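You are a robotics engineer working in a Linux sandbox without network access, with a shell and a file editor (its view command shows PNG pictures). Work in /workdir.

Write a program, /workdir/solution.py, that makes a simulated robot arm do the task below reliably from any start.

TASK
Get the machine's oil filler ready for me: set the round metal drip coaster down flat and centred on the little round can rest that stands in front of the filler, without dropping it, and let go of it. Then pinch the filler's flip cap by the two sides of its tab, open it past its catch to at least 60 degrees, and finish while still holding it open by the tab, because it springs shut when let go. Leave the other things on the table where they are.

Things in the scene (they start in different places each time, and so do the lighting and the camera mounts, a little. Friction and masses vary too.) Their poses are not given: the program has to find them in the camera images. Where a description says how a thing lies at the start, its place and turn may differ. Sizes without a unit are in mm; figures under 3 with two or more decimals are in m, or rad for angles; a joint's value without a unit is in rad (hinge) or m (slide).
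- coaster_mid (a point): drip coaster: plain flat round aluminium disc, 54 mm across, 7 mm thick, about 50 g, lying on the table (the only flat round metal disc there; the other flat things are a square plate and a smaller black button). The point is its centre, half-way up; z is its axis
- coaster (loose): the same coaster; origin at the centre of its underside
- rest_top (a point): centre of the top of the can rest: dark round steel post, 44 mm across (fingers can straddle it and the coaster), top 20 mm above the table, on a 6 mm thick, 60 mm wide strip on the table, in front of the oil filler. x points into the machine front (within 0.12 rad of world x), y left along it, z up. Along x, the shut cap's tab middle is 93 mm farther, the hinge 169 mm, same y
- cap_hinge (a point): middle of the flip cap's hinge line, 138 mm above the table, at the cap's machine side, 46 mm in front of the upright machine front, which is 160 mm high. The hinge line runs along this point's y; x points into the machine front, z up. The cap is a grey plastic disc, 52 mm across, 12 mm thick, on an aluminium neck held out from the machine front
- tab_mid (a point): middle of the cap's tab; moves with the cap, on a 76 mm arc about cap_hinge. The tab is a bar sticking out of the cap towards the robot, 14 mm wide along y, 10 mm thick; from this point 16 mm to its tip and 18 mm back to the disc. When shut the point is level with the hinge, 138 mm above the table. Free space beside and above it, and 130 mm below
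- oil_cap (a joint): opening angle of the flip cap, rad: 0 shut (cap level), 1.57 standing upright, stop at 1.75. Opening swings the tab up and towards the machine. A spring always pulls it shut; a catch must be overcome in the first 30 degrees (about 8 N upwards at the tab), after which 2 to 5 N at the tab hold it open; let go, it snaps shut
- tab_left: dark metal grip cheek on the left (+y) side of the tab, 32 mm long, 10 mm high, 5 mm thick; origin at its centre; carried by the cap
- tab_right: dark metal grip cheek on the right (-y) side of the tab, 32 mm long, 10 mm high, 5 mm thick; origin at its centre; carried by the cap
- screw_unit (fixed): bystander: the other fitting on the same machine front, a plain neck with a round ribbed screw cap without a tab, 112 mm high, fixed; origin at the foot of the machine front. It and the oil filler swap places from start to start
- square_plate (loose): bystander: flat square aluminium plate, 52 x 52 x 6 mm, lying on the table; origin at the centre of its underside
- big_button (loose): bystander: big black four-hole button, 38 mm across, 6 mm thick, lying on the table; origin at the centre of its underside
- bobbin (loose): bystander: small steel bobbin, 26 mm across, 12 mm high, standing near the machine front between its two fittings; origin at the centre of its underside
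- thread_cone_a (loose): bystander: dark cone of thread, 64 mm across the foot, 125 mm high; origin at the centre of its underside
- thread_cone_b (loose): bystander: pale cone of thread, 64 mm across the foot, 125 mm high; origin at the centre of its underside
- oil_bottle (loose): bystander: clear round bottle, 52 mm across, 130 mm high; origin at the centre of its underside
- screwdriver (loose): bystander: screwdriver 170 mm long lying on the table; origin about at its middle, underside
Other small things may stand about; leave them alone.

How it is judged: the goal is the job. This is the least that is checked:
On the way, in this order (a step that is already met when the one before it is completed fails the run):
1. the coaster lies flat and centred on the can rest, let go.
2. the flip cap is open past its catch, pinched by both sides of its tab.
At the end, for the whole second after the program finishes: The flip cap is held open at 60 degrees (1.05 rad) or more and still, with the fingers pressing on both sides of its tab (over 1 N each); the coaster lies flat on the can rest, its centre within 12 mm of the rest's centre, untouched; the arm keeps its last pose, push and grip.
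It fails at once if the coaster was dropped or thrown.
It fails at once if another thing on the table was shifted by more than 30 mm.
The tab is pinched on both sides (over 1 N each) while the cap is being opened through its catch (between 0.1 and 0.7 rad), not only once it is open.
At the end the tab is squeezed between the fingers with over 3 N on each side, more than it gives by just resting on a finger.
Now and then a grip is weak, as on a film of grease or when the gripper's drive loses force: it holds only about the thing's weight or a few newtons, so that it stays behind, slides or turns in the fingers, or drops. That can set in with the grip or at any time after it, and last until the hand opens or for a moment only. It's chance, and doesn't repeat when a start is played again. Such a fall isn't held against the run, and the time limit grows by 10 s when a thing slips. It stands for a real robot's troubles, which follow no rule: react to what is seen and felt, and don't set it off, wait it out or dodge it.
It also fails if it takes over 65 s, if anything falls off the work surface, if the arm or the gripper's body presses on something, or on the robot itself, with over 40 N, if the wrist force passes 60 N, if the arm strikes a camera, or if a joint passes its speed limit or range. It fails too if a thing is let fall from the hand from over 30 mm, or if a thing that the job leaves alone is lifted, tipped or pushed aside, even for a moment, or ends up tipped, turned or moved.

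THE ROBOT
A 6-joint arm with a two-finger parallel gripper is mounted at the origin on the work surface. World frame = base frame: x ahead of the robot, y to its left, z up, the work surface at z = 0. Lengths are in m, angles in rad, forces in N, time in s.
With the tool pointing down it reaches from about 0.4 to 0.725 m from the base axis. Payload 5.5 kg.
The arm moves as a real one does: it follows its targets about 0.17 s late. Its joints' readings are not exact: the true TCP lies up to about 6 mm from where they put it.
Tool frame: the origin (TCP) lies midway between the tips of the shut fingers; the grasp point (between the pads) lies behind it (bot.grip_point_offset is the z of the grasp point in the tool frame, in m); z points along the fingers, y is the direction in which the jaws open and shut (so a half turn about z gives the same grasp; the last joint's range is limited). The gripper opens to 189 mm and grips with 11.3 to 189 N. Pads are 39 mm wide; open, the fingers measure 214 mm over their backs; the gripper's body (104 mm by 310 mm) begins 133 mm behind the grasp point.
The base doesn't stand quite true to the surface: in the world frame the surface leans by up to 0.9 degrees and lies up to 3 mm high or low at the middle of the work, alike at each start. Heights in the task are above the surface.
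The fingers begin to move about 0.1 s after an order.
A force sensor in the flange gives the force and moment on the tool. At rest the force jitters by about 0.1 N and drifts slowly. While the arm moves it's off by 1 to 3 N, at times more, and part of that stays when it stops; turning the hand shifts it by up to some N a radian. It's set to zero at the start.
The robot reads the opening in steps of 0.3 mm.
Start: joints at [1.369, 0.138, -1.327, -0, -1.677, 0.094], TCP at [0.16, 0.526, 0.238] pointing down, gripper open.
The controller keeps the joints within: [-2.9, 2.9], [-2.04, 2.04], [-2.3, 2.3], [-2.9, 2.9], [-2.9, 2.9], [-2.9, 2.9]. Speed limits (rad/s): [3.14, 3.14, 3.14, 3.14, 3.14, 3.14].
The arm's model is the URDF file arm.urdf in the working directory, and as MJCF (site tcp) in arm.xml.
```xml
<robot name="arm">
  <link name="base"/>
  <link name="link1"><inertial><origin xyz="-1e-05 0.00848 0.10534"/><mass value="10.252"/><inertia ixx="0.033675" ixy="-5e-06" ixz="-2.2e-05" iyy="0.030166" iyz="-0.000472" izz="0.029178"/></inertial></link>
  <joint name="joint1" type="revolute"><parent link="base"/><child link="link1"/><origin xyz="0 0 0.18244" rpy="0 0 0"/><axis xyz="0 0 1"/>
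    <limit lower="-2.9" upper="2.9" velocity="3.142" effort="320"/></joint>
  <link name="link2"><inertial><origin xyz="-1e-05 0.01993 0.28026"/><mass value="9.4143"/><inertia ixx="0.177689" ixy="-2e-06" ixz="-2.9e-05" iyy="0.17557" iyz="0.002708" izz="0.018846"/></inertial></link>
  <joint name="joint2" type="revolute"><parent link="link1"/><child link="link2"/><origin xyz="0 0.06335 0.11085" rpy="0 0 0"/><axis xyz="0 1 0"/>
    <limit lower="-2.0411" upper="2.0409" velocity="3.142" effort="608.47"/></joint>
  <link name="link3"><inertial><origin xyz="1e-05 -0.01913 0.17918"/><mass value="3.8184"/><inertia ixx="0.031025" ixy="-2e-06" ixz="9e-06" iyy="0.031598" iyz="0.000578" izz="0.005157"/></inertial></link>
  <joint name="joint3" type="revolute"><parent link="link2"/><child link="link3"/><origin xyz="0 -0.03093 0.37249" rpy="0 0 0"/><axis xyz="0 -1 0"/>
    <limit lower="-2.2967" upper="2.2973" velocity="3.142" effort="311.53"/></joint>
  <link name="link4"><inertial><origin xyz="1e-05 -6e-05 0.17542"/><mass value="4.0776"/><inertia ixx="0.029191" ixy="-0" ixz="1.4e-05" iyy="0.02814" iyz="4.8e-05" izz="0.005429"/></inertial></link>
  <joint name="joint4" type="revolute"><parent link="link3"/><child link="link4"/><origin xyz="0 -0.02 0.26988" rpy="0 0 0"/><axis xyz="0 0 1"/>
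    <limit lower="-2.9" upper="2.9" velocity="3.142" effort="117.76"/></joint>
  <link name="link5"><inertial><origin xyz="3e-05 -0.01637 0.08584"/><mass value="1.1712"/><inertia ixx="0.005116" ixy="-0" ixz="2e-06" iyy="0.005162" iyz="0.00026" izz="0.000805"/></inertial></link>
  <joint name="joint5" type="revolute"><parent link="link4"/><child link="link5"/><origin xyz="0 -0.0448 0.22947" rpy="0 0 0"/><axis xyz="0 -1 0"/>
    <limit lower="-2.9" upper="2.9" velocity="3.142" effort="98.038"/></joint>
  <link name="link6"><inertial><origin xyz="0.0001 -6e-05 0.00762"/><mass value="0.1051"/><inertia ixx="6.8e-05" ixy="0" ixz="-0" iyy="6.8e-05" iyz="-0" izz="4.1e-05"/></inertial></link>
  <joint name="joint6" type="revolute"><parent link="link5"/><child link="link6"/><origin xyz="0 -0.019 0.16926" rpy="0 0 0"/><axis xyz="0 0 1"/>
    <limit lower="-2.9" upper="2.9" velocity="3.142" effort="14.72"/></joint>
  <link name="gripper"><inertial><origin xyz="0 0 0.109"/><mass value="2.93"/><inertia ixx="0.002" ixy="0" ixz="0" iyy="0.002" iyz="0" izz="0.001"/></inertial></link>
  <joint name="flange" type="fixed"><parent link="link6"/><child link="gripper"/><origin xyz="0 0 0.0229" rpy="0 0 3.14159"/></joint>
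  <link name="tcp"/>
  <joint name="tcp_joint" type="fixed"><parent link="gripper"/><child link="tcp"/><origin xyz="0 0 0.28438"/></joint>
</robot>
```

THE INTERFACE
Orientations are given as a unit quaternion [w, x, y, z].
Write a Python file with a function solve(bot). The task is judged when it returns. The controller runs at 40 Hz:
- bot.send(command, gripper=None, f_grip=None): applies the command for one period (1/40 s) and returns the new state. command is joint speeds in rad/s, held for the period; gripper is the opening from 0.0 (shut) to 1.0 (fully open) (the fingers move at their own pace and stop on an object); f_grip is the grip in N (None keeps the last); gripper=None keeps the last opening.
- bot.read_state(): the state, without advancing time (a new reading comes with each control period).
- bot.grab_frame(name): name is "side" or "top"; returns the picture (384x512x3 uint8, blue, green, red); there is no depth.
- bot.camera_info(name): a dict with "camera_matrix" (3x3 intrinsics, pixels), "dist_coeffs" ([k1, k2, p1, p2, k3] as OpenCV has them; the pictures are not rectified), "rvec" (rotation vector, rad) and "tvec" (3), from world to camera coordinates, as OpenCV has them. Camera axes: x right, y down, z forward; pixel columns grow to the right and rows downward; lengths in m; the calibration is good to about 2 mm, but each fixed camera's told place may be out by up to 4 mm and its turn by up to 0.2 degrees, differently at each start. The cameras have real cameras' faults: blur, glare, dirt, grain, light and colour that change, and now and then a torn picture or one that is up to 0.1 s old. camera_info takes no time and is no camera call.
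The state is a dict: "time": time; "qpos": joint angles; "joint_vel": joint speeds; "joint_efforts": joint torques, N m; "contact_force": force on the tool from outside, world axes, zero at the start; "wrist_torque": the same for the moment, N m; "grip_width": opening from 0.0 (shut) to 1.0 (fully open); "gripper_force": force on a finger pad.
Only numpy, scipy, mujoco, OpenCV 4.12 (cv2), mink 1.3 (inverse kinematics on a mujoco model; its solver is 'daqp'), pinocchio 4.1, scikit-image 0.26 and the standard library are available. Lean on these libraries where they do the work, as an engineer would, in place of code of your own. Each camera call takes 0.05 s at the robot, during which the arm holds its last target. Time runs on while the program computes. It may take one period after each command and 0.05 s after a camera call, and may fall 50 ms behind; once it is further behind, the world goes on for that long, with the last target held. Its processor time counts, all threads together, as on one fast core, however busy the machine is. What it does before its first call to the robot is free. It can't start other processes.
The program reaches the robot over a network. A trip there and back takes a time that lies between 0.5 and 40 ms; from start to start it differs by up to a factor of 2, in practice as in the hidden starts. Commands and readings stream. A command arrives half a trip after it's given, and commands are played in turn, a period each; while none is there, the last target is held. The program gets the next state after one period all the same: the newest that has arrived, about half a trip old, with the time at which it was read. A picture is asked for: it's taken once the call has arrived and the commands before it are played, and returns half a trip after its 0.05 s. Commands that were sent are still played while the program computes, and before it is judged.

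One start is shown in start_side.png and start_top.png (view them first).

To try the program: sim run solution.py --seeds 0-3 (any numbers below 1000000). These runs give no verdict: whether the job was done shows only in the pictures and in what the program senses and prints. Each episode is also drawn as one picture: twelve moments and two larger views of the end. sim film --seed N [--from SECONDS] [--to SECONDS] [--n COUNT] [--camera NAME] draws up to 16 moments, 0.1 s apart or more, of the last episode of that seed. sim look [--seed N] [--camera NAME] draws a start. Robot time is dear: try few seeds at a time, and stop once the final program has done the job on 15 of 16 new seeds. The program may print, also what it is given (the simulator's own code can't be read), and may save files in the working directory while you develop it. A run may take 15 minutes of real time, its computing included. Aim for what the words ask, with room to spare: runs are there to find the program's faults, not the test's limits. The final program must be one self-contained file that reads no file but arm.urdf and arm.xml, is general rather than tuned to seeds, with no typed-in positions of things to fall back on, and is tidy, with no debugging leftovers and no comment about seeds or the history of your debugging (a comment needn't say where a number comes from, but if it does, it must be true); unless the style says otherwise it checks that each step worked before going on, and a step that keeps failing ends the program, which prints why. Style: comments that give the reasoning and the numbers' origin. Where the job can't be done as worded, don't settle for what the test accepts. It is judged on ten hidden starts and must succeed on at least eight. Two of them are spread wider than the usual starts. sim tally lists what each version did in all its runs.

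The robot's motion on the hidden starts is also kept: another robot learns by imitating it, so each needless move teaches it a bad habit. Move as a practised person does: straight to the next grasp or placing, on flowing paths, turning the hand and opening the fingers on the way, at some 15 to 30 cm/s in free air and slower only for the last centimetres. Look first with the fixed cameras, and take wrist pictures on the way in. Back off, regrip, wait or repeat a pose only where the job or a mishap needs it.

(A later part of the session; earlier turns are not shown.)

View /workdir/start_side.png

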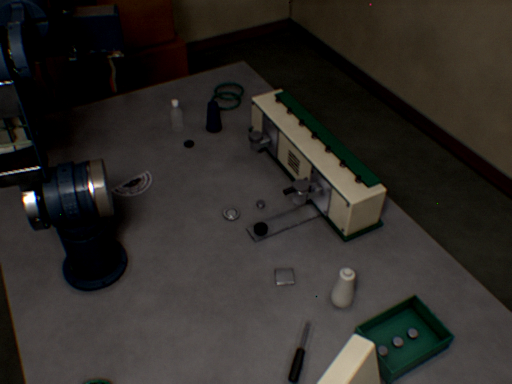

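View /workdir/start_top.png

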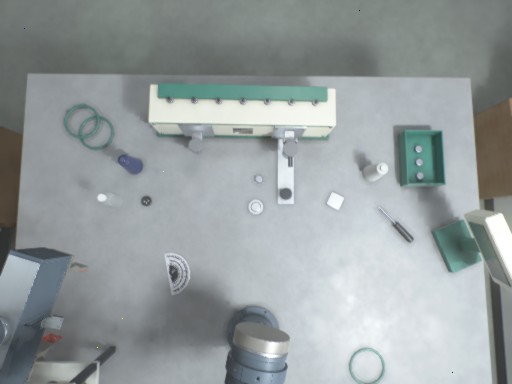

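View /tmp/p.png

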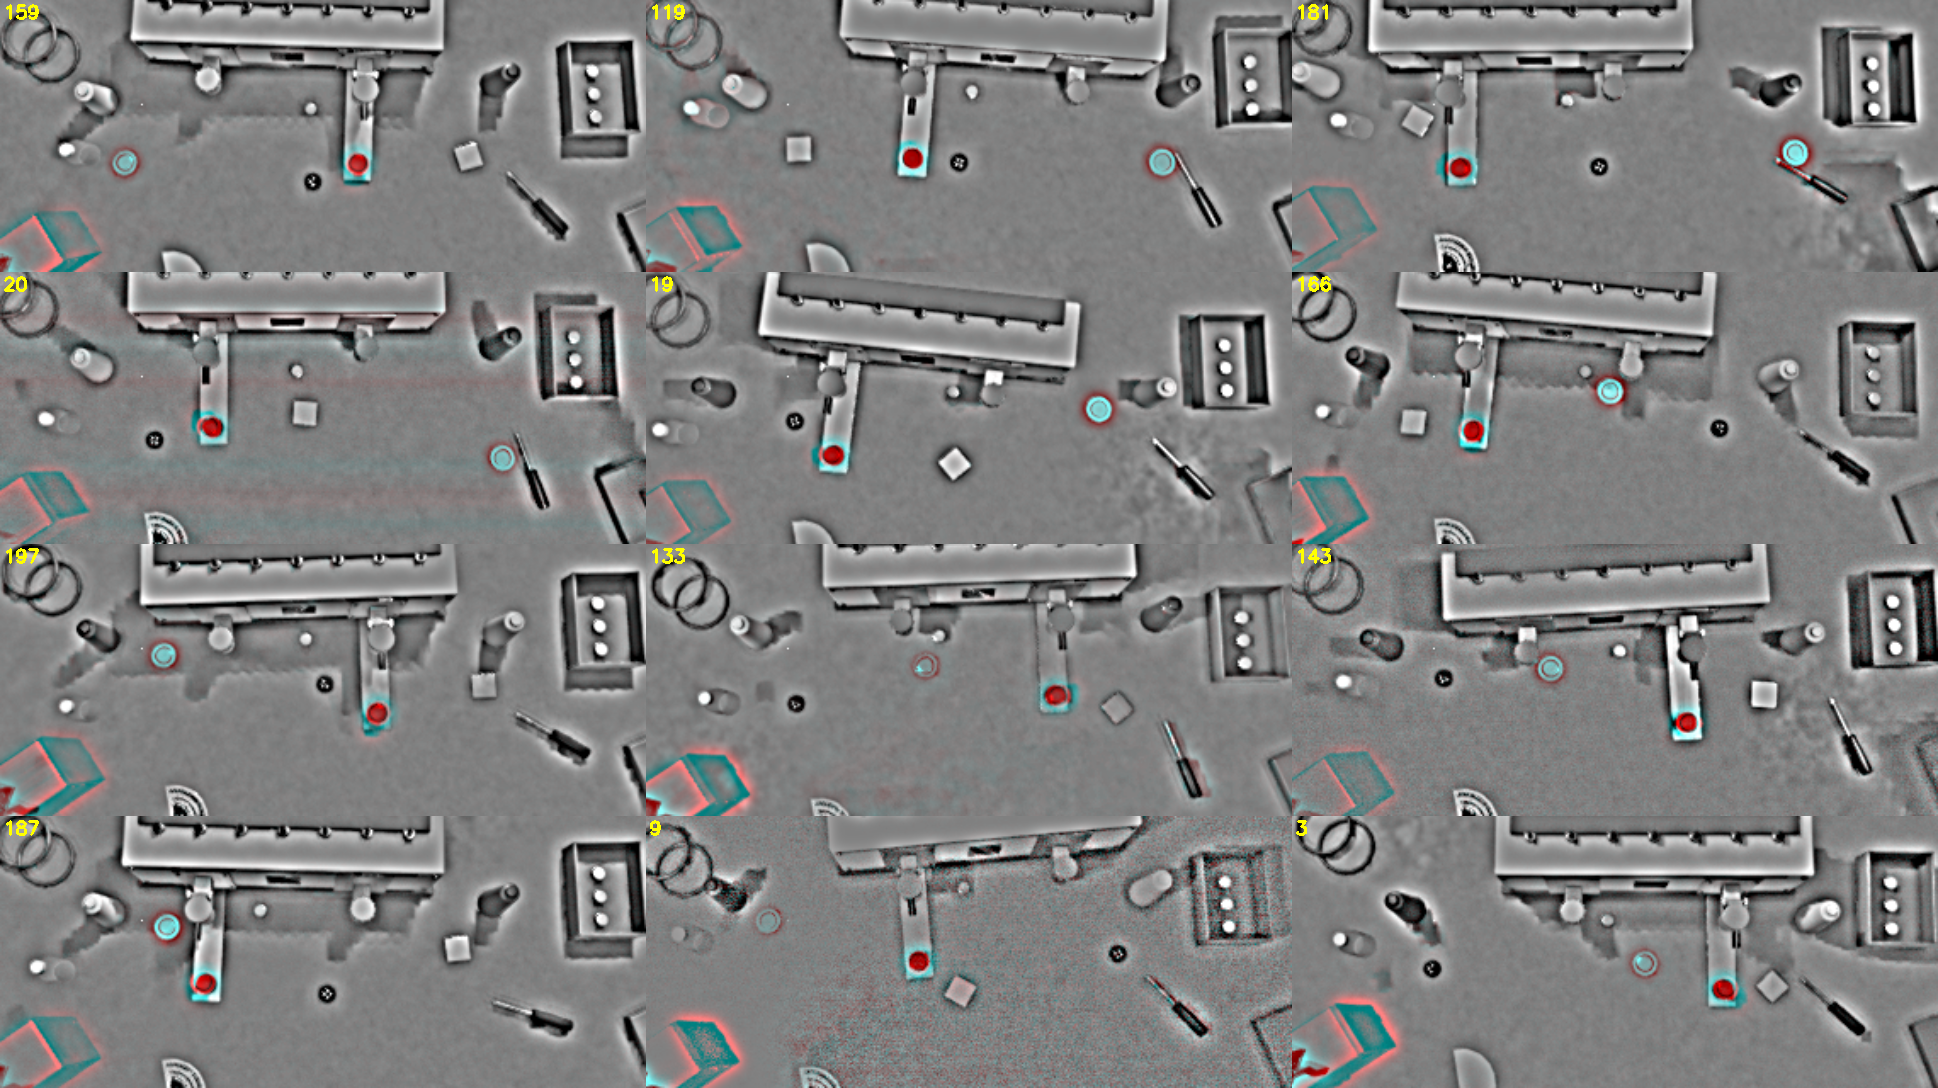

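```bash
cd /workdir && wc -l solution.py && sed -n 1,260p solution.py
```

```bash
cd /workdir && sed -n 260,520p solution.py
```

```bash
cd /workdir && sed -n 520,800p solution.py; sim tally
```

```text
786 solution.py
"""Put the drip coaster on the can rest, then hold the oil filler's flip cap open.

A pose of the hand is (x, y, h, yaw, lean). h is the height of the finger tips above the
table. At yaw 0 the jaws open along world y. At lean 0 the fingers point straight down;
leaning takes the wrist back towards the robot. "Filler coordinates" start at the centre
of the can rest, x into the machine and y to the left. Lengths are in m. Sizes are those
of the task description unless a comment names another source.
"""
from collections import deque, namedtuple
from enum import Enum

import cv2
import mink
import mujoco
import numpy as np
from scipy import ndimage, optimize

DT = 1 / 40
TRIES = 4                       # for each step; the 65 s leave room for about that many

# ---- The things, in filler coordinates ----
COASTER_D, COASTER_H = 0.054, 0.007
POST_R, POST_H = 0.022, 0.020
STRIP_HALF_W, STRIP_H = 0.030, 0.006
TAB_X, TAB_W, TAB_TOP = (0.077, 0.109), 0.014, 0.143
CAP_X, CAP_R, CAP_TOP = 0.137, 0.026, 0.144
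HINGE_X, HINGE_H = 0.169, 0.138
FRONT_X, FRONT_H = 0.215, 0.160
SCREW_TOP = 0.112
BOTTLE_R, BOTTLE_H = 0.026, 0.130
# Measured in pictures, with y counted towards the screw unit's side.
SCREW_X, SCREW_Y, SCREW_R = 0.152, 0.320, 0.024
FRONT_ENDS, MACHINE_DEPTH = (-0.148, 0.468), 0.13
STRIP_END, BOTTLE_CAP_R = -0.036, 0.012

# ---- The robot ----
FLANGE_R, BOLT_CIRCLE_R = 0.0933, 0.0835    # the base's foot, measured in pictures
FULL_WIDTH, PAD_HALF_W = 0.189, 0.0195
COASTER_OPENING = 0.078         # 12 mm a side, twice the error to be expected
TAB_OPENING = 0.040             # 13 mm a side
LIGHT_GRIP = 12.0               # N; about the gripper's least, and the coaster weighs 0.5 N
FIRM_GRIP = 25.0                # N; friction on the tab has to carry the catch's 8 N
WEAK_GRIP = 7.0                 # N; a pad force below this is a grip that has failed
# Trial grasps held the coaster's rim with the tips up to 3 mm above the table, and rode up
# on it from 4 mm. The arm stops 0.5 mm short, so this gap keeps the tips just clear.
TIP_GAP = 0.0004
CARRY_H = 0.048                 # clears the post and the screwdriver, yet a fall stays short
TRAVEL_H = 0.175                # clears the cones, the bottle and the machine
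# The hand at COASTER_OPENING as boxes: (back, front, half length along the jaws, bottom,
# top), from the finger tips. From pictures, and from touching the machine with it.
HAND = np.array([(-0.020, 0.020, 0.052, 0.000, 0.050),      # pads
                 (-0.020, 0.020, 0.063, 0.040, 0.140),      # fingers, which bow outwards
                 (-0.025, 0.025, 0.097, 0.138, 0.160),      # the fingers' slides
                 (-0.037, 0.037, 0.155, 0.153, 0.284),      # body
                 (-0.070, -0.030, 0.018, 0.145, 0.200)])    # bracket on the body

# The hand keeps its attitude while the tab turns between the pads. It turns about a point
# near the middle of the pinched length: PIVOT_R from the hinge, and (ahead, up) from the
# tips' middle. The pads' front corners are hypot(14.5, 16) = 21.6 mm from that point and
# the disc beside the tab ends 57 mm from the hinge, which leaves them over 5 mm.
PIVOT_R, PIVOT_IN_HAND = 0.084, (0.005, 0.016)
# With the pivot at 86 degrees, the pads' rear edges are 30 mm in front of the hinge. The
# tab (92 mm to its tip) is between them only from 67 degrees on, so a firm pinch proves
# 60 degrees even with the hinge misjudged by 10 mm. The stop is at 100 degrees.
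OPEN_ANGLE = np.radians(86)
# How fast the hand gives way to a force, in m/s per N. The arm yields by about 1 mm to 6 N
# sideways, so a force fades in 0.4 s: slowly enough for the arm's delay of 0.17 s.
GIVE = 0.0004


class Failure(Exception):
    """A step that could not be done; the text says why."""


def table_z(x, y):
    """Height of the table as the joint readings see it.

    Fitted, to 0.1 mm, to eight finger-tip touches spread over the work area. The table's
    lean and the arm's reading error, which it takes in, were alike at each start.
    """
    return -0.0031 + 0.0092 * (x - 0.5) - 0.0058 * y - 0.0064 * (np.hypot(x, y) - 0.5)


def turn(angle):
    return np.array([[np.cos(angle), -np.sin(angle)], [np.sin(angle), np.cos(angle)]])


def reading_error(xy):
    """How far the tips really are from where the joint readings put them.

    2.4 mm outwards and 1.8 mm to the right, fitted to touches on the tab in eleven
    starts, which then scattered by 1.3 mm.
    """
    return turn(np.arctan2(xy[1], xy[0])) @ (0.0024, -0.0018)


def to_world(frame, points):
    """Points given in a plane frame (x, y, yaw), as world x and y."""
    return np.asarray(points) @ turn(frame[2]).T + frame[:2]


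def to_local(frame, points):
    return (np.asarray(points) - frame[:2]) @ turn(frame[2])


def circle(radius, centre=(0, 0), degrees=(0, 360)):
    angles = np.radians(np.linspace(*degrees, 24, endpoint=False))
    return centre + radius * np.column_stack([np.cos(angles), np.sin(angles)])


def at_height(pose, h):
    return np.r_[pose[:2], h, pose[3:]]


# ======================================== Seeing ========================================

CELL = 0.002                    # grid of the plan views; a pixel of the top camera is 3.6 mm
GRID = np.stack(np.meshgrid(np.arange(0.26, 0.78, CELL), np.arange(-0.60, 0.60, CELL),
                            indexing="ij"), axis=-1)        # the part of the table in reach


class View:
    """A fixed camera's picture, which can be read at any point of the scene."""

    def __init__(self, bot, name, frames=3):
        info = bot.camera_info(name)
        self.rotation = cv2.Rodrigues(np.asarray(info["rvec"], float))[0]
        self.shift = np.asarray(info["tvec"], float)
        self.matrix = np.asarray(info["camera_matrix"], float)
        self.eye = -self.rotation.T @ self.shift
        # Levelling removes flicker, and the median removes grain and torn pictures.
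        greys = [cv2.cvtColor(bot.grab_frame(name), cv2.COLOR_BGR2GRAY) for _ in range(frames)]
        level = np.mean(greys)
        grey = np.median([g * (level / max(g.mean(), 1.0)) for g in greys], axis=0)
        grey = grey.astype(np.float32)
        # A hot pixel is far brighter than all its neighbours, which blur lets no real thing be.
        around = cv2.dilate(grey, np.uint8([[1, 1, 1], [1, 0, 1], [1, 1, 1]]))
        grey = np.where(grey > around + 25, around, grey)
        grey = cv2.undistort(grey, self.matrix, np.asarray(info["dist_coeffs"], float))
        # In the logarithm an edge is equally strong in light and in shadow. The offset
        # keeps the grain of nearly black pixels from looking like edges.
        self.image = np.log(grey + 12)

    def read(self, xy, h):
        """Log brightness at a (rows, columns, 2) array of places h above the table."""
        z = h + table_z(xy[..., 0], xy[..., 1])
        ray = (np.dstack([xy, z]) @ self.rotation.T + self.shift) @ self.matrix.T
        pixels = (ray[..., :2] / ray[..., 2:]).astype(np.float32)
        return cv2.remap(self.image, pixels, None, cv2.INTER_CUBIC, borderMode=cv2.BORDER_REPLICATE)

    def slopes(self, h):
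        """Brightness gradient (x, y) over GRID, for things whose top is at h."""
        return np.array(np.gradient(cv2.GaussianBlur(self.read(GRID, h), (0, 0), 0.8)))

    def along_ray(self, xy, h, other_h):
        """Where the line of sight through (xy, h) passes the height other_h."""
        return self.eye[:2] + (xy - self.eye[:2]) * (self.eye[2] - other_h) / (self.eye[2] - h)

    def contrast(self, frame, edges):
        """For each model edge, how much brighter it is outside than inside (-1 to 1)."""
        points, normals, h = (np.array(part) for part in zip(*edges))
        # 3 mm to either side is about the blur of the pictures.
        step = (self.read(to_world(frame, points + 0.003 * normals), h)
                - self.read(to_world(frame, points - 0.003 * normals), h))
        return np.tanh(step).mean(axis=1)


def line_edge(start, end, h):
    """A straight model edge whose outside is to the right of start -> end."""
    along = np.subtract(end, start)
    normal = np.array([along[1], -along[0]]) / np.linalg.norm(along)
    return np.linspace(start, end, 24), np.tile(normal, (24, 1)), np.full(24, h)


def round_edge(radius, h, centre=(0, 0), degrees=(0, 360)):
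    return circle(radius, centre, degrees), circle(1.0, degrees=degrees), np.full(24, h)


def ring_score(slopes, radius, floor):
    """For each grid cell, how steadily it gets brighter outwards at that radius (-1 to 1).

    Only the direction of the gradient counts, as long as it is stronger than floor.
    """
    directions = slopes / np.sqrt((slopes ** 2).sum(axis=0) + floor ** 2)
    offsets = np.mgrid[-16:17, -16:17] * CELL
    distance = np.hypot(*offsets)
    ring = np.abs(distance - radius) < 0.9 * CELL
    kernels = offsets * ring / (np.maximum(distance, CELL) * ring.sum())
    return sum(cv2.filter2D(d, -1, k.astype(np.float32)) for d, k in zip(directions, kernels))


def best_cells(score, count, least=-np.inf):
    """The places of the highest separate peaks of a score over GRID."""
    peak = (score == cv2.dilate(score, np.ones((15, 15), np.uint8))) & (score > least)
    return GRID[peak][np.argsort(-score[peak])[:count]]


def refine(score, start, steps):
    """The maximum of score near start, found to a fiftieth of the given first steps."""
    simplex = np.vstack([np.zeros(len(start)), np.eye(len(start))])
    options = {"initial_simplex": simplex, "xatol": 0.02, "fatol": np.inf}
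    best = optimize.minimize(lambda u: -score(start + u * steps), simplex[0],
                             method="Nelder-Mead", options=options)
    return start + best.x * steps


def shifts(reach, step):
    """A square grid of (x, y) shifts."""
    axis = np.arange(-reach, reach + step / 2, step)
    return np.dstack(np.meshgrid(axis, axis)).reshape(-1, 2)


def camera_error(view, arc, h, bolts, least_contrast):
    """How far (x, y) the camera's told pose puts things off, and how uncertain that is.

    The error is nearly the same all over the table, so it can be read off the foot of the
    robot's base, which is at the origin. arc is the part of the foot's rim that this
    camera sees, and bolts are the bearings of the bolt heads on it, in degrees.
    """
    cuts = np.linspace(*arc, 4)
    edges = [round_edge(FLANGE_R, h, degrees=part) for part in zip(cuts, cuts[1:])]
    edges += [round_edge(0.003, h, turn(np.radians(bolt)) @ (BOLT_CIRCLE_R, 0)) for bolt in bolts]

    def score(shift):
        return view.contrast(np.r_[shift, 0], edges).mean()

    shift = refine(score, max(shifts(0.010, 0.0025), key=score), 0.001)
    # The uncertainties are from the spread between the cameras in sample starts.
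    if score(shift) < least_contrast or np.abs(shift).max() > 0.012:
        return np.zeros(2), 0.0035
    return shift, 0.0017


def filler_edges(view, frame):
    """Edges that are brighter outside: post, machine top (left, right), tab (two sides)."""
    points, normals, _ = round_edge(POST_R, POST_H)
    # The post is dark all over, so on the camera's side its outline is its foot.
    near = normals @ to_local(frame, view.eye[:2]) > 0
    return [(points, normals, np.where(near, STRIP_H, POST_H)),
            line_edge((FRONT_X, 0.06), (FRONT_X, 0.14), FRONT_H),
            line_edge((FRONT_X, -0.14), (FRONT_X, -0.06), FRONT_H),
            line_edge((TAB_X[0], -TAB_W / 2), (TAB_X[1], -TAB_W / 2), TAB_TOP),
            line_edge((TAB_X[1], TAB_W / 2), (TAB_X[0], TAB_W / 2), TAB_TOP)]


def fit_filler(view, guesses, weights):
    """The filler frame that suits the picture best, and its mean contrast."""
    def score(frame):
        return np.average(view.contrast(frame, edges), weights=weights)

    edges = filler_edges(view, guesses[0])
    start = max(guesses, key=score)
    edges = filler_edges(view, start)
    frame = refine(score, start, np.array([0.002, 0.002, 0.01]))
    return frame, score(frame)


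class Scene:
    """Where the filler and the machine stand, from both cameras."""
```

```text

    def __init__(self, top, side):
        # Any dark disc may be the post; only the real one has the tab and machine behind it.
        discs = best_cells(ring_score(top.slopes(POST_H), POST_R, 0.03), 4)
        guesses = [np.r_[disc, yaw] for disc in discs for yaw in np.arange(-0.24, 0.25, 0.015)]
        self.from_top, contrast = fit_filler(top, guesses, [2, 1, 1, 1, 1])
        if contrast < 0.1:      # about 0.4 is usual
            raise Failure("the can rest and the filler cannot be made out")

        # From the side the tab glints, so it is left out there.
        guesses = [self.from_top + (*shift, 0) for shift in shifts(0.016, 0.004)]
        self.from_side, contrast = fit_filler(side, guesses, [2, 1, 1, 0, 0])
        self.bare_post = self.post_outline(side)

        # What is left of the two cameras' errors is independent, so their mean is better
        # than either. The side camera looks along y at a slant and counts less that way.
        top_shift, top_doubt = camera_error(top, (-70, 105), 0.013, (-30, 30, 90), 0.05)
        side_shift, side_doubt = camera_error(side, (-180, 0), 0.003, (), 0.45)
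        self.frame = self.from_top - (*top_shift, 0)
        gap = self.from_side - (*side_shift, 0) - self.frame
        if contrast > 0.1 and np.hypot(*gap[:2]) < 0.016 and abs(gap[2]) < 0.03:
            self.frame += gap * top_doubt ** 2 / (top_doubt ** 2 + side_doubt ** 2) * (1, 0.7, 1)
        self.top_error = (self.from_top - self.frame)[:2]

        # The machine's top edge runs on towards the screw unit, to the left or the right.
        left, right = top.contrast(self.from_top, [
            line_edge((FRONT_X, 0.2), (FRONT_X, 0.44), FRONT_H),
            line_edge((FRONT_X, -0.44), (FRONT_X, -0.2), FRONT_H)])
        self.mirror = np.array([1, 1 if left > right else -1])
        self.caps = [(to_world(self.frame, (CAP_X, 0)), CAP_TOP),
                     (to_world(self.frame, self.mirror * (SCREW_X, SCREW_Y)), SCREW_TOP)]
        corners = [(FRONT_X + MACHINE_DEPTH, FRONT_ENDS[0]), (FRONT_X, FRONT_ENDS[0]),
                   (FRONT_X, FRONT_ENDS[1]), (FRONT_X + MACHINE_DEPTH, FRONT_ENDS[1])]
        outlines = [(np.linspace(corners[:-1], corners[1:], 80).reshape(-1, 2), [FRONT_H]),
                    (circle(CAP_R, (CAP_X, 0)), [CAP_TOP, 0.1, 0.06]),          # cap and neck
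                    (circle(TAB_W / 2, (TAB_X[0] + TAB_W / 2, 0)), [TAB_TOP]),
                    (circle(TAB_W / 2, (TAB_X[1] - TAB_W / 2, 0)), [TAB_TOP]),
                    (np.linspace((HINGE_X, -CAP_R), (HINGE_X, CAP_R), 5), [CAP_TOP]),
                    (circle(SCREW_R, (SCREW_X, SCREW_Y)), [SCREW_TOP, 0.08, 0.05])]
        self.obstacles = np.empty((0, 3))       # points (x, y, h) on the tall things
        for outline, heights in outlines:
            self.add_obstacle(to_world(self.frame, self.mirror * outline), heights)

    def add_obstacle(self, outline, heights):
        rings = [np.c_[outline, np.full(len(outline), h)] for h in heights]
        self.obstacles = np.vstack([self.obstacles, *rings])

    def add_bottle(self, top, coaster):
        """The clear bottle hardly shows, so take any small white disc for its cap."""
        score = -ring_score(top.slopes(BOTTLE_H), BOTTLE_CAP_R, 0.02)
        for seen in best_cells(score, 12, least=0.75):
            centre = seen - self.top_error
            # Not the coaster's middle, nor the strip's corners or the bobbin between the fittings.
            own = np.linalg.norm(top.along_ray(centre, BOTTLE_H, COASTER_H) - coaster) < COASTER_D / 2
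            if not own and not -0.06 < (self.mirror * to_local(self.frame, centre))[1] < SCREW_Y:
                self.add_obstacle(circle(BOTTLE_R, centre), [0.03, 0.06, 0.1])
                self.add_obstacle(circle(BOTTLE_CAP_R, centre), [BOTTLE_H])

    def post_outline(self, side):
        """Contrast of the post's far rim in a side view; a coaster on the post hides that rim."""
        x, y = -to_local(self.from_side, side.eye[:2])
        far = np.degrees(np.arctan2(y, x)) + np.array([-60, 60])
        return side.contrast(self.from_side, [round_edge(POST_R, POST_H, degrees=far)])[0]

    def pose(self, x, y, h, lean=0.0):
        """The hand's pose at a point in filler coordinates, with the jaws along the hinge."""
        return np.r_[to_world(self.frame, (x, y)), h, self.frame[2], lean]

    def crowding(self, pose, margin):
        """0 if the open hand keeps the margin to the tall things, 1 if it touches one."""
        near = self.obstacles[np.linalg.norm(self.obstacles[:, :2] - pose[:2], axis=1) < 0.2]
        ahead, aside = to_local(pose[[0, 1, 3]], near[:, :2]).T
        ahead, up = turn(-pose[4]) @ [ahead, near[:, 2] - pose[2]]
        back, front, half, bottom, top = HAND.T[:, :, None]
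        # Heights are known better than places, so room above a thing counts double.
        over = np.array([np.maximum(back - ahead, ahead - front), np.abs(aside) - half,
                         2 * np.maximum(bottom - up, up - top)])
        gaps = np.linalg.norm(np.maximum(over, 0), axis=0) + np.minimum(over.max(axis=0), 0)
        return (1 - gaps.min(initial=margin) / margin) ** 2


def find_coaster(top, scene):
    """The coaster's centre (x, y) and the height of what it lies on, or None.

    From above it is a bright disc with a dark groove of 17 mm radius (measured in
    pictures). The plate is not round, and the button and the post are dark.
    """
    radii = COASTER_D / 2, 0.0195, 0.014        # its rim, and the groove's two sides
    slopes = top.slopes(COASTER_H)
    grain = np.sqrt(np.median((slopes ** 2).sum(axis=0))) + 1e-3
    rim, outer, inner = (ring_score(slopes, radius, grain) for radius in radii)
    score = -rim + np.minimum(outer, -inner)
    for centre, h in scene.caps:                # the two caps are pale discs too
        seen = top.along_ray(centre + scene.top_error, h, COASTER_H)
        score[np.linalg.norm(GRID - seen, axis=-1) < 0.015] = 0
    if score.max() < 1.0:                       # a rim alone cannot give more than 1
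        return None
    rings = [round_edge(radius, COASTER_H) for radius in radii]
    seen = refine(lambda xy: top.contrast(np.r_[xy, 0], rings) @ (-1, 1, -1),
                  best_cells(score, 1)[0], CELL / 2)

    # After a slip it may lie on the post, or so that the fingers come down on the strip.
    x, y = to_local(scene.from_top, top.along_ray(seen, COASTER_H, POST_H + COASTER_H))
    floor = 0.0
    if np.hypot(x, y) < POST_R:
        floor = POST_H
    elif abs(y) < STRIP_HALF_W + PAD_HALF_W and x > STRIP_END - PAD_HALF_W:
        floor = STRIP_H
    return top.along_ray(seen, COASTER_H, floor + COASTER_H) - scene.top_error, floor


# ======================================= Planning =======================================

# pose: the hand's; ahead: how far the coaster's centre is in front of the tips' middle;
# floor: the height of the coaster's underside.
Grasp = namedtuple("Grasp", "pose ahead floor")


def plan_grasp(top, scene, centre, floor, present_yaw):
    """The plainest grasp of the coaster that keeps the hand clear of its neighbours."""
    # Any clear edge near the coaster, but for its own rim and shadow, counts as a thing.
    strength = np.hypot(*top.slopes(floor + COASTER_H))
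    strength = np.clip((strength - 3 * np.median(strength) - 0.015) / 0.02, 0, 1)
    places = GRID - scene.top_error
    distance = np.linalg.norm(places - centre, axis=-1)
    near = (distance > COASTER_D / 2 + 0.012) & (distance < 0.09) & (floor < POST_H)
    things, strength = places[near], strength[near]
    if floor < STRIP_H:         # so does the strip, which may be as grey as the table
        x, y = to_local(scene.frame, things).T
        strength[(np.abs(y) < STRIP_HALF_W) & (x > STRIP_END)] = 1

    def grasp(yaw, ahead, lean):
        h = floor + TIP_GAP + PAD_HALF_W * np.sin(lean)
        return Grasp(np.r_[to_world(np.r_[centre, yaw], (-ahead, 0)), h, yaw, lean], ahead, floor)

    def cost(option):
        pose = option.pose
        over = np.abs(to_local(pose[[0, 1, 3]], things)) - HAND[0, 1:3]
        gaps = np.linalg.norm(np.maximum(over, 0), axis=1)
        # A risk of contact outweighs everything; the rest ranks the safe grasps.
        return (30 * scene.crowding(pose, 0.012)
                + 0.2 * strength @ np.maximum(1 - gaps / 0.018, 0) ** 2
                + 0.3 * abs(pose[3] - present_yaw) + 0.7 * abs(pose[3] - scene.frame[2])
                + 100 * option.ahead + 30 * pose[4])

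    # Half a turn holds every grasp, and this half keeps the last joint within its range.
    # Close to the machine the hand can stand back, gripping with the front of the pads,
    # and lean by 3 degrees, which lifts the place of contact by 1.6 mm.
    return min((grasp(yaw, ahead, lean) for yaw in np.radians(np.arange(-80, 101, 4))
                for ahead, lean in [(0, 0), (0.010, 0), (0.012, np.radians(3))]), key=cost)


def on_arc(scene, angle):
    """The hand's pose for holding the cap at an opening angle."""
    # From arm.xml: the wrist is 0.476 above the tips and the shoulder 0.293 above the
    # table, and the arm is straight at 0.87. If the top of the arc needs more than 0.82,
    # the hand leans, which brings the wrist nearer by about 0.38 per radian.
    far = np.linalg.norm(to_world(scene.frame, (HINGE_X, 0)))
    reach = np.hypot(far, HINGE_H + PIVOT_R - PIVOT_IN_HAND[1] + 0.476 - 0.293)
    lean = np.clip((reach - 0.82) / 0.38, 0, 0.3)
    pivot = HINGE_X - PIVOT_R * np.cos(angle), HINGE_H + PIVOT_R * np.sin(angle)
    x, h = pivot - turn(lean) @ PIVOT_IN_HAND
    return scene.pose(x, 0, h, lean)


def rounded(points, radius):
    """Closely spaced points along a polyline whose corners are cut by parabolas."""
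    u = np.linspace(0, 1, 40)[:, None]
    pieces, here = [], points[0]
    for i, corner in enumerate(points[1:-1], 1):
        before, after = here - corner, points[i + 1] - corner
        # Leave half of a leg for the next corner, and the last fifth of the path straight.
        room = 0.8 if i == len(points) - 2 else 0.5
        enter = corner + before * min(0.8, radius / (np.linalg.norm(before) + 1e-9))
        leave = corner + after * min(room, radius / (np.linalg.norm(after) + 1e-9))
        pieces += [here + u * (enter - here),
                   (1 - u) ** 2 * enter + 2 * u * (1 - u) * corner + u ** 2 * leave]
        here = leave
    return np.vstack(pieces + [here + u * (points[-1] - here)])


def ease(u):
    u = np.clip(u, 0, 1)
    return u * u * (3 - 2 * u)


def route(start, vias, goal, radius=0.03, speed=0.28, end_speed=0.015, turned_by=0.0):
    """One pose for each control period, on a flowing path from start by vias to goal.

    The hand turns on the way, and has finished when the distance turned_by is left.
    """
    path = rounded(np.array([pose[:3] for pose in [start, *vias, goal]]), radius)
    length = np.r_[0, np.cumsum(np.linalg.norm(np.diff(path, axis=0), axis=1))]
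    s = np.linspace(0, length[-1] + 1e-6, 400)
    left = s[-1] - s
    turning = max(s[-1] - turned_by, s[-1] / 2)
    # A big turn on a short way sets the pace, at no more than 2 rad/s.
    pace = 2 * turning / (1.5 * abs(goal[3] - start[3]) + 1e-6)
    # 0.6 m/s^2 throughout. In the last centimetres the speed falls with the distance left,
    # so that the arm, 0.17 s late, has nearly caught up when it arrives.
    v = np.minimum.reduce([np.full_like(s, speed), np.sqrt(0.01 ** 2 + 1.2 * s),
                           np.sqrt(pace ** 2 + 1.2 * np.maximum(s - 0.8 * turning, 0)),
                           np.sqrt(end_speed ** 2 + 1.2 * left), end_speed + 5 * left])
    t = np.r_[0, np.cumsum(2 * np.diff(s) / (v[1:] + v[:-1]))]
    progress = np.interp(np.arange(0, t[-1] + DT, DT), t, s)
    progress = np.r_[ndimage.gaussian_filter1d(progress, 1.5, mode="nearest"), s[-1]]
    return np.column_stack([*(np.interp(progress, length, axis) for axis in path.T),
                            start[3:] + ease(progress / turning)[:, None] * (goal[3:] - start[3:])])


def safest(scene, routes):
    """The quickest route, unless another keeps clearly farther from the tall things."""
    return min(routes, key=lambda poses: 0.02 * len(poses)
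               + sum(scene.crowding(pose, 0.02) for pose in poses[::4] if pose[2] > 0.015))


def around_base(start, goal):
    """A via, if one is needed, that keeps the hand's long body 0.2 from the arm's base."""
    line = np.linspace(start, goal, 21)
    distance = np.linalg.norm(line[:, :2], axis=1)
    i = np.argmin(distance)
    if distance[i] > 0.34 or not 3 < i < 17:
        return []
    return [np.r_[line[i, :2] * 0.37 / distance[i], line[i, 2:]]]


# ======================================== Moving ========================================

class Arm:
    """Follows poses by means of joint speeds, and keeps the newest readings."""

    def __init__(self, bot):
        self.bot = bot
        model = mujoco.MjModel.from_xml_path("arm.xml")
        self.state = bot.read_state()
        self.commanded = mink.Configuration(model, self.state["qpos"])
        self.measured = mink.Configuration(model, self.state["qpos"])
        self.task = mink.FrameTask("tcp", "site", position_cost=1.0, orientation_cost=0.3)
        self.limits = [mink.ConfigurationLimit(model)]
        self.forces = deque([self.state["contact_force"]], maxlen=12)
        self.target = self.pose

    @property
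    def pose(self):
        self.measured.update(self.state["qpos"])
        tcp = self.measured.get_transform_frame_to_world("tcp", "site").as_matrix()
        xy, z = tcp[:2, 3], tcp[2, 3]
        return np.r_[xy + reading_error(xy), z - table_z(*xy),
                     np.arctan2(tcp[1, 0], tcp[0, 0]), np.arcsin(tcp[2, 0])]

    @property
    def width(self):
        return self.state["grip_width"] * FULL_WIDTH

    @property
    def support(self):
        """The upward force gained in the last 0.3 s; the sensor's offset changes more slowly."""
        return self.forces[-1][2] - self.forces[0][2]

    def spans(self, width):
        """Whether the fingers are on a thing of that width; the pads give by up to 1 mm."""
```

```text
        """Whether the fingers are on a thing of that width; the pads give by up to 1 mm."""
        return abs(self.width - width) < 0.002

    def holds(self, width):
        return self.spans(width) and self.state["gripper_force"] > WEAK_GRIP

    def step(self, pose, opening=None, grip=None):
        """Command a pose, and perhaps the fingers, for one period."""
        self.target = np.array(pose)
        xy, (h, yaw, lean) = pose[:2] - reading_error(pose[:2]), pose[2:]
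        attitude = mink.SO3.from_rpy_radians(np.pi, -lean, yaw)
        place = np.r_[xy, h + table_z(*xy)]
        self.task.set_target(mink.SE3.from_rotation_and_translation(attitude, place))
        speeds = mink.solve_ik(self.commanded, [self.task], DT, "daqp", damping=1e-6,
                               limits=self.limits)
        speeds /= max(1, np.abs(speeds).max() / 2.6)        # the limit is 3.14 rad/s
        self.commanded.integrate_inplace(speeds, DT)
        self.state = self.bot.send(speeds, None if opening is None else opening / FULL_WIDTH, grip)
        self.forces.append(self.state["contact_force"])

    def nudge(self, shift):
        self.step(self.target + np.r_[shift, 0, 0])

    def wait(self, seconds, until=lambda: False):
        """Hold the target; True as soon as the condition is met, False after the time."""
        for _ in range(round(seconds / DT)):
            if until():
                return True
            self.step(self.target)
        return until()

    def stop_descent(self):
        """Take back any downward lead that the target has over the arm, so that it stops pushing."""
        self.step(at_height(self.target, max(self.target[2], self.pose[2])))

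    def release(self, opening):
        self.step(self.target, opening)
        if not self.wait(1.5, lambda: self.width > opening - 0.012):
            raise Failure("the fingers do not open")

    def close(self, speed):
        """Close lightly, at a speed in m/s, until the fingers have stopped."""
        start = self.width
        widths = deque([start], maxlen=3)
        for tick in range(1, round(1.2 / DT)):
            self.step(self.target, max(start - speed * tick * DT, 0.0), LIGHT_GRIP)
            widths.append(self.width)
            if self.width < start - 0.004 and np.ptp(widths) < 0.0005:
                break
        self.step(self.target, 0.0)


# ======================================== The job ========================================

# What became of the coaster: set on the post, left where it lay, or gone from the fingers.
Fate = Enum("Fate", "PLACED STAYED LOST")


def survey(bot):
    """Find the filler and the coaster before the arm comes into the pictures."""
    for _ in range(TRIES):
        top, side = View(bot, "top"), View(bot, "side")
        try:
            scene = Scene(top, side)
        except Failure as failure:
            reason = failure
            continue
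        found = find_coaster(top, scene)
        if found:
            scene.add_bottle(top, found[0])
            return scene, top, found
        reason = Failure("the coaster cannot be made out")
    raise reason


def look_again(bot, arm, scene):
    """Swing the arm out of the top camera's way and find the coaster anew."""
    # 0.8 rad to the left frees the spot below the hand; at 1.3 rad the whole table shows.
    for bearing in min(np.arctan2(arm.target[1], arm.target[0]) + 0.8, 1.3), 1.3:
        goal = np.r_[turn(bearing) @ (0.45, 0), 0.2, arm.target[3:]]
        above = at_height(arm.target, max(arm.target[2], 0.2))
        for pose in route(arm.target, [above, *around_base(above, goal)], goal, 0.06,
                          end_speed=0.05):
            arm.step(pose, COASTER_OPENING if arm.pose[2] > TRAVEL_H - 0.02 else None)
        arm.wait(0.15)
        top = View(bot, "top")
        found = find_coaster(top, scene)
        if found:
            return top, found
    raise Failure("the coaster is not on the rest and cannot be found")


def approach(arm, scene, goal):
    """The way to a grasp: over the tall things, and down in a wide curve.

    Where that is tight, it comes down from the front instead, or more steeply.
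    """
    routes = []
    for back, radius in (0.0, 0.11), (0.05, 0.11), (0.0, 0.05):
        above = at_height(goal, TRAVEL_H)
        above[:2] -= back * turn(scene.frame[2])[:, 0]
        last = [at_height(goal, goal[2] + 0.04)] if back else []
        vias = [*around_base(arm.target, above), above, *last]
        routes.append(route(arm.target, vias, goal, radius, turned_by=0.13))
    return safest(scene, routes)


def grip_coaster(arm, poses):
    """Come down around the coaster and grip it; True if it is held firmly."""
    def blocked():
        return arm.pose[2] < poses[-1][2] + 0.03 and arm.support > 8    # N; motion gives up to 5

    for pose in poses:
        arm.step(pose, COASTER_OPENING)
        if blocked():
            break
    arm.wait(0.6, lambda: blocked() or arm.pose[2] < arm.target[2] + 0.0012)
    if blocked():
        arm.stop_descent()
    if arm.pose[2] > poses[-1][2] + 0.002:      # it stands on something; closing would wedge
        return False
    arm.close(0.4)
    return arm.wait(0.15, lambda: arm.holds(COASTER_D))


def carry_coaster(arm, scene, grasp):
    """Carry the gripped coaster to the rest and set it down there. Returns its Fate."""
    start = arm.target
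    seat = POST_H + arm.pose[2] - grasp.floor       # the tips' height with it on the post
    # The hand keeps its turn, so that an error common to both places cancels.
    tips = to_world(np.r_[scene.frame[:2], start[3]], (-grasp.ahead, 0))
    goal = np.r_[tips, seat + 0.002, start[3:]]
    up, over = at_height(start, CARRY_H), at_height(goal, CARRY_H)
    # From a place close to the machine it may have to back out to pass the fittings.
    x, y = to_local(scene.frame, start[:2])
    ways = [[up, over]] + [[up, scene.pose(0.05, y * share, CARRY_H), over]
                           for share in (0.7, 1.0) if x > 0.06]
    lifted = False
    for pose in safest(scene, [route(start, way, goal, 0.05, 0.25, 0.008) for way in ways]):
        arm.step(pose)
        # A failing grip is given up while the coaster is within its own thickness of the
        # table. Once it is in the air, a weak hold is better than none.
        lifted = lifted or arm.pose[2] > start[2] + COASTER_H
        if not lifted and not arm.holds(COASTER_D):
            return Fate.STAYED
        if arm.width < COASTER_D - 0.005:
            return Fate.LOST
        if lifted and arm.support > 12 and np.linalg.norm((arm.pose - goal)[:3]) < 0.008:
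            break                                   # it hangs low in the fingers

    # The contact is stiff (about 2 N for each mm/s), so the last millimetres are slow. By
    # 3 mm below the seat the coaster is down, even if it slid up in the fingers unfelt.
    while arm.pose[2] > seat - 0.003 and arm.target[2] > seat - 0.008:
        if arm.support > (3 if arm.pose[2] < seat + 0.003 else 12):
            break
        arm.nudge((0, 0, -0.008 * DT))
        if arm.width < COASTER_D - 0.005:
            return Fate.LOST
    return Fate.PLACED


def reach_tab(arm, scene, via):
    """Bring the fingers to either side of the shut cap's tab, narrowing them on the way."""
    vias = [*around_base(arm.target, via), via]
    for pose in route(arm.target, vias, on_arc(scene, 0), speed=0.2, turned_by=0.055):
        clear_of_coaster = arm.pose[2] > POST_H + COASTER_H + 0.012
        arm.step(pose, TAB_OPENING if clear_of_coaster else None)


def place_coaster(bot, arm, scene, top, found):
    """Get the coaster onto the rest. Ends with the fingers on either side of the tab."""
    grasp = None
    for _ in range(TRIES):
        if grasp is None:
            grasp = plan_grasp(top, scene, *found, arm.target[3])
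            poses = approach(arm, scene, grasp.pose)
        else:
            poses = route(arm.target, [at_height(grasp.pose, arm.target[2])], grasp.pose)
        if grip_coaster(arm, poses):
            fate = carry_coaster(arm, scene, grasp)
        else:
            fate = Fate.STAYED if arm.spans(COASTER_D) else Fate.LOST
        arm.stop_descent()
        arm.release(COASTER_OPENING)
        if fate is Fate.STAYED:
            print("The grip on the coaster failed where it lay; gripping it again.")
            continue
        if fate is Fate.PLACED:
            reach_tab(arm, scene, at_height(arm.target, 0.065))
            # In trials a covered post kept at most a sixth of its contrast.
            if scene.post_outline(View(bot, "side", frames=1)) < max(0.6 * scene.bare_post, 0.2):
                return
        print("The coaster is neither in the hand nor seen on the rest; looking for it.")
        top, found = look_again(bot, arm, scene)
        grasp = None
        if np.linalg.norm(found[0] - scene.frame[:2]) < 0.005:      # it fell into place
            reach_tab(arm, scene, scene.pose(0.03, 0, TRAVEL_H))
            return
    raise Failure(f"the coaster was not on the rest after {TRIES} tries")


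def pinch_tab(arm, across, zero):
    """Close on the tab and centre the hand on it; True once both pads press on it."""
    def push():
        return (arm.state["contact_force"] - zero) @ across

    arm.close(0.13)     # slowly, as one finger meets the rigid tab before the other
    # That finger pushes the arm aside, or else stalls the other one. The opening that is
    # left then tells how far off the hand still is, and the push tells to which side.
    shift = ((arm.pose - arm.target)[:3] @ across
             + np.sign(push()) * np.clip(arm.width - TAB_W, 0, 0.02) / 2)
    for _ in range(3):
        arm.nudge(across * shift / 3)
    for _ in range(round(1.5 / DT)):
        if arm.width < TAB_W + 0.0008 and abs(push()) < LIGHT_GRIP:
            arm.step(arm.target, 0.0, FIRM_GRIP)
            return arm.wait(0.15, lambda: arm.holds(TAB_W))
        arm.nudge(across * GIVE * push() * DT)
    return False


def swing_cap(arm, scene, across, zero):
    """Take the pinched tab along its arc; True if it is still pinched, at rest, at the top."""
    forward = np.r_[turn(scene.frame[2])[:, 0], 0]
    offset = (arm.target - on_arc(scene, 0))[:3]
    angles = deque([0.0], maxlen=8)     # the oldest is where the arm, 0.17 s late, is now
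    for angle in OPEN_ANGLE * ease(np.linspace(0, 1, round(1.9 / DT))):
        # The hinge is known only to some millimetres, so the hand gives way, sideways and
        # along the tab, to any force beyond the sensor's 4 N of doubt.
        angles.append(angle)
        outward = -np.cos(angles[0]) * forward + (0, 0, np.sin(angles[0]))
        for axis in across, outward:
            load = (arm.state["contact_force"] - zero) @ axis
            offset += axis * GIVE * (load - np.clip(load, -4, 4)) * DT
        arm.step(on_arc(scene, angle) + np.r_[offset, 0, 0])
        if not arm.holds(TAB_W):
            return False
    if arm.wait(0.5, lambda: not arm.holds(TAB_W)):
        return False
    return np.linalg.norm((arm.pose - on_arc(scene, OPEN_ANGLE))[:2]) < 0.01


def open_cap(arm, scene):
    """Pinch the tab, which stands between the fingers, and hold the cap open by it."""
    across = np.r_[turn(scene.frame[2])[:, 1], 0]
    for attempt in range(TRIES):
        if attempt:
            print("The tab is not held firmly; letting the cap shut and pinching it again.")
            arm.release(TAB_OPENING)
            reach_tab(arm, scene, at_height(on_arc(scene, 0), min(arm.target[2], TRAVEL_H)))
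        arm.wait(0.4, lambda: np.linalg.norm((arm.pose - arm.target)[:3]) < 0.002)
        zero = np.mean(list(arm.forces)[-3:], axis=0)
        if pinch_tab(arm, across, zero) and swing_cap(arm, scene, across, zero):
            return
    raise Failure(f"the cap was not held open after {TRIES} tries")


def solve(bot):
    arm = Arm(bot)
    try:
        scene, top, found = survey(bot)
        place_coaster(bot, arm, scene, top, found)
        open_cap(arm, scene)
    except Failure as failure:
        print(f"Stopped: {failure}.")
    else:
        print("The coaster is on the rest and the cap is held open.")
versions 1-3: 37 runs
version 4, dev/probe.py: 1 runs, on seeds 12; peak wrist force 41 N, highest fall 0 mm, largest shift of a thing to be left alone 0 mm
version 5, dev/probe.py: 1 runs, on seeds 18; peak wrist force 18 N, highest fall 0 mm, largest shift of a thing to be left alone 0 mm
version 6, dev/t.py: 1 runs, on seeds 12; peak wrist force 17 N, highest fall 0 mm, largest shift of a thing to be left alone 0 mm
version 7, dev/probe2.py: 1 runs, on seeds 18; peak wrist force 12 N, highest fall 0 mm, largest shift of a thing to be left alone 0 mm
version 8, dev/t.py: 4 runs, on seeds 19,21,143,187; peak wrist force 62 N, highest fall 0 mm, largest shift of a thing to be left alone 0 mm
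version 9, dev/probe3.py: 1 runs, on seeds 13; peak wrist force 38 N, highest fall 0 mm, largest shift of a thing to be left alone 0 mm
version 10, dev/t.py: 4 runs, on seeds 9,20,143,187; peak wrist force 27 N, highest fall 0 mm, largest shift of a thing to be left alone 0 mm
version 11, dev/t.py: 6 runs, on seeds 3,19-20,133,166,197; peak wrist force 25 N, highest fall 0 mm, largest shift of a thing to be left alone 0 mm
version 12, dev/t.py: 1 runs, on seeds 15; peak wrist force 20 N, highest fall 29 mm, largest shift of a thing to be left alone 0 mm
version 13, dev/t.py: 1 runs, on seeds 13; peak wrist force 16 N, highest fall 16 mm, largest shift of a thing to be left alone 0 mm
version 14, dev/t.py: 1 runs, on seeds 16; peak wrist force 16 N, highest fall 10 mm, largest shift of a thing to be left alone 0 mm
version 15, dev/t.py: 3 runs, on seeds 119,159,181; peak wrist force 16 N, highest fall 0 mm, largest shift of a thing to be left alone 5 mm
The program as it stands hasn't run.
```

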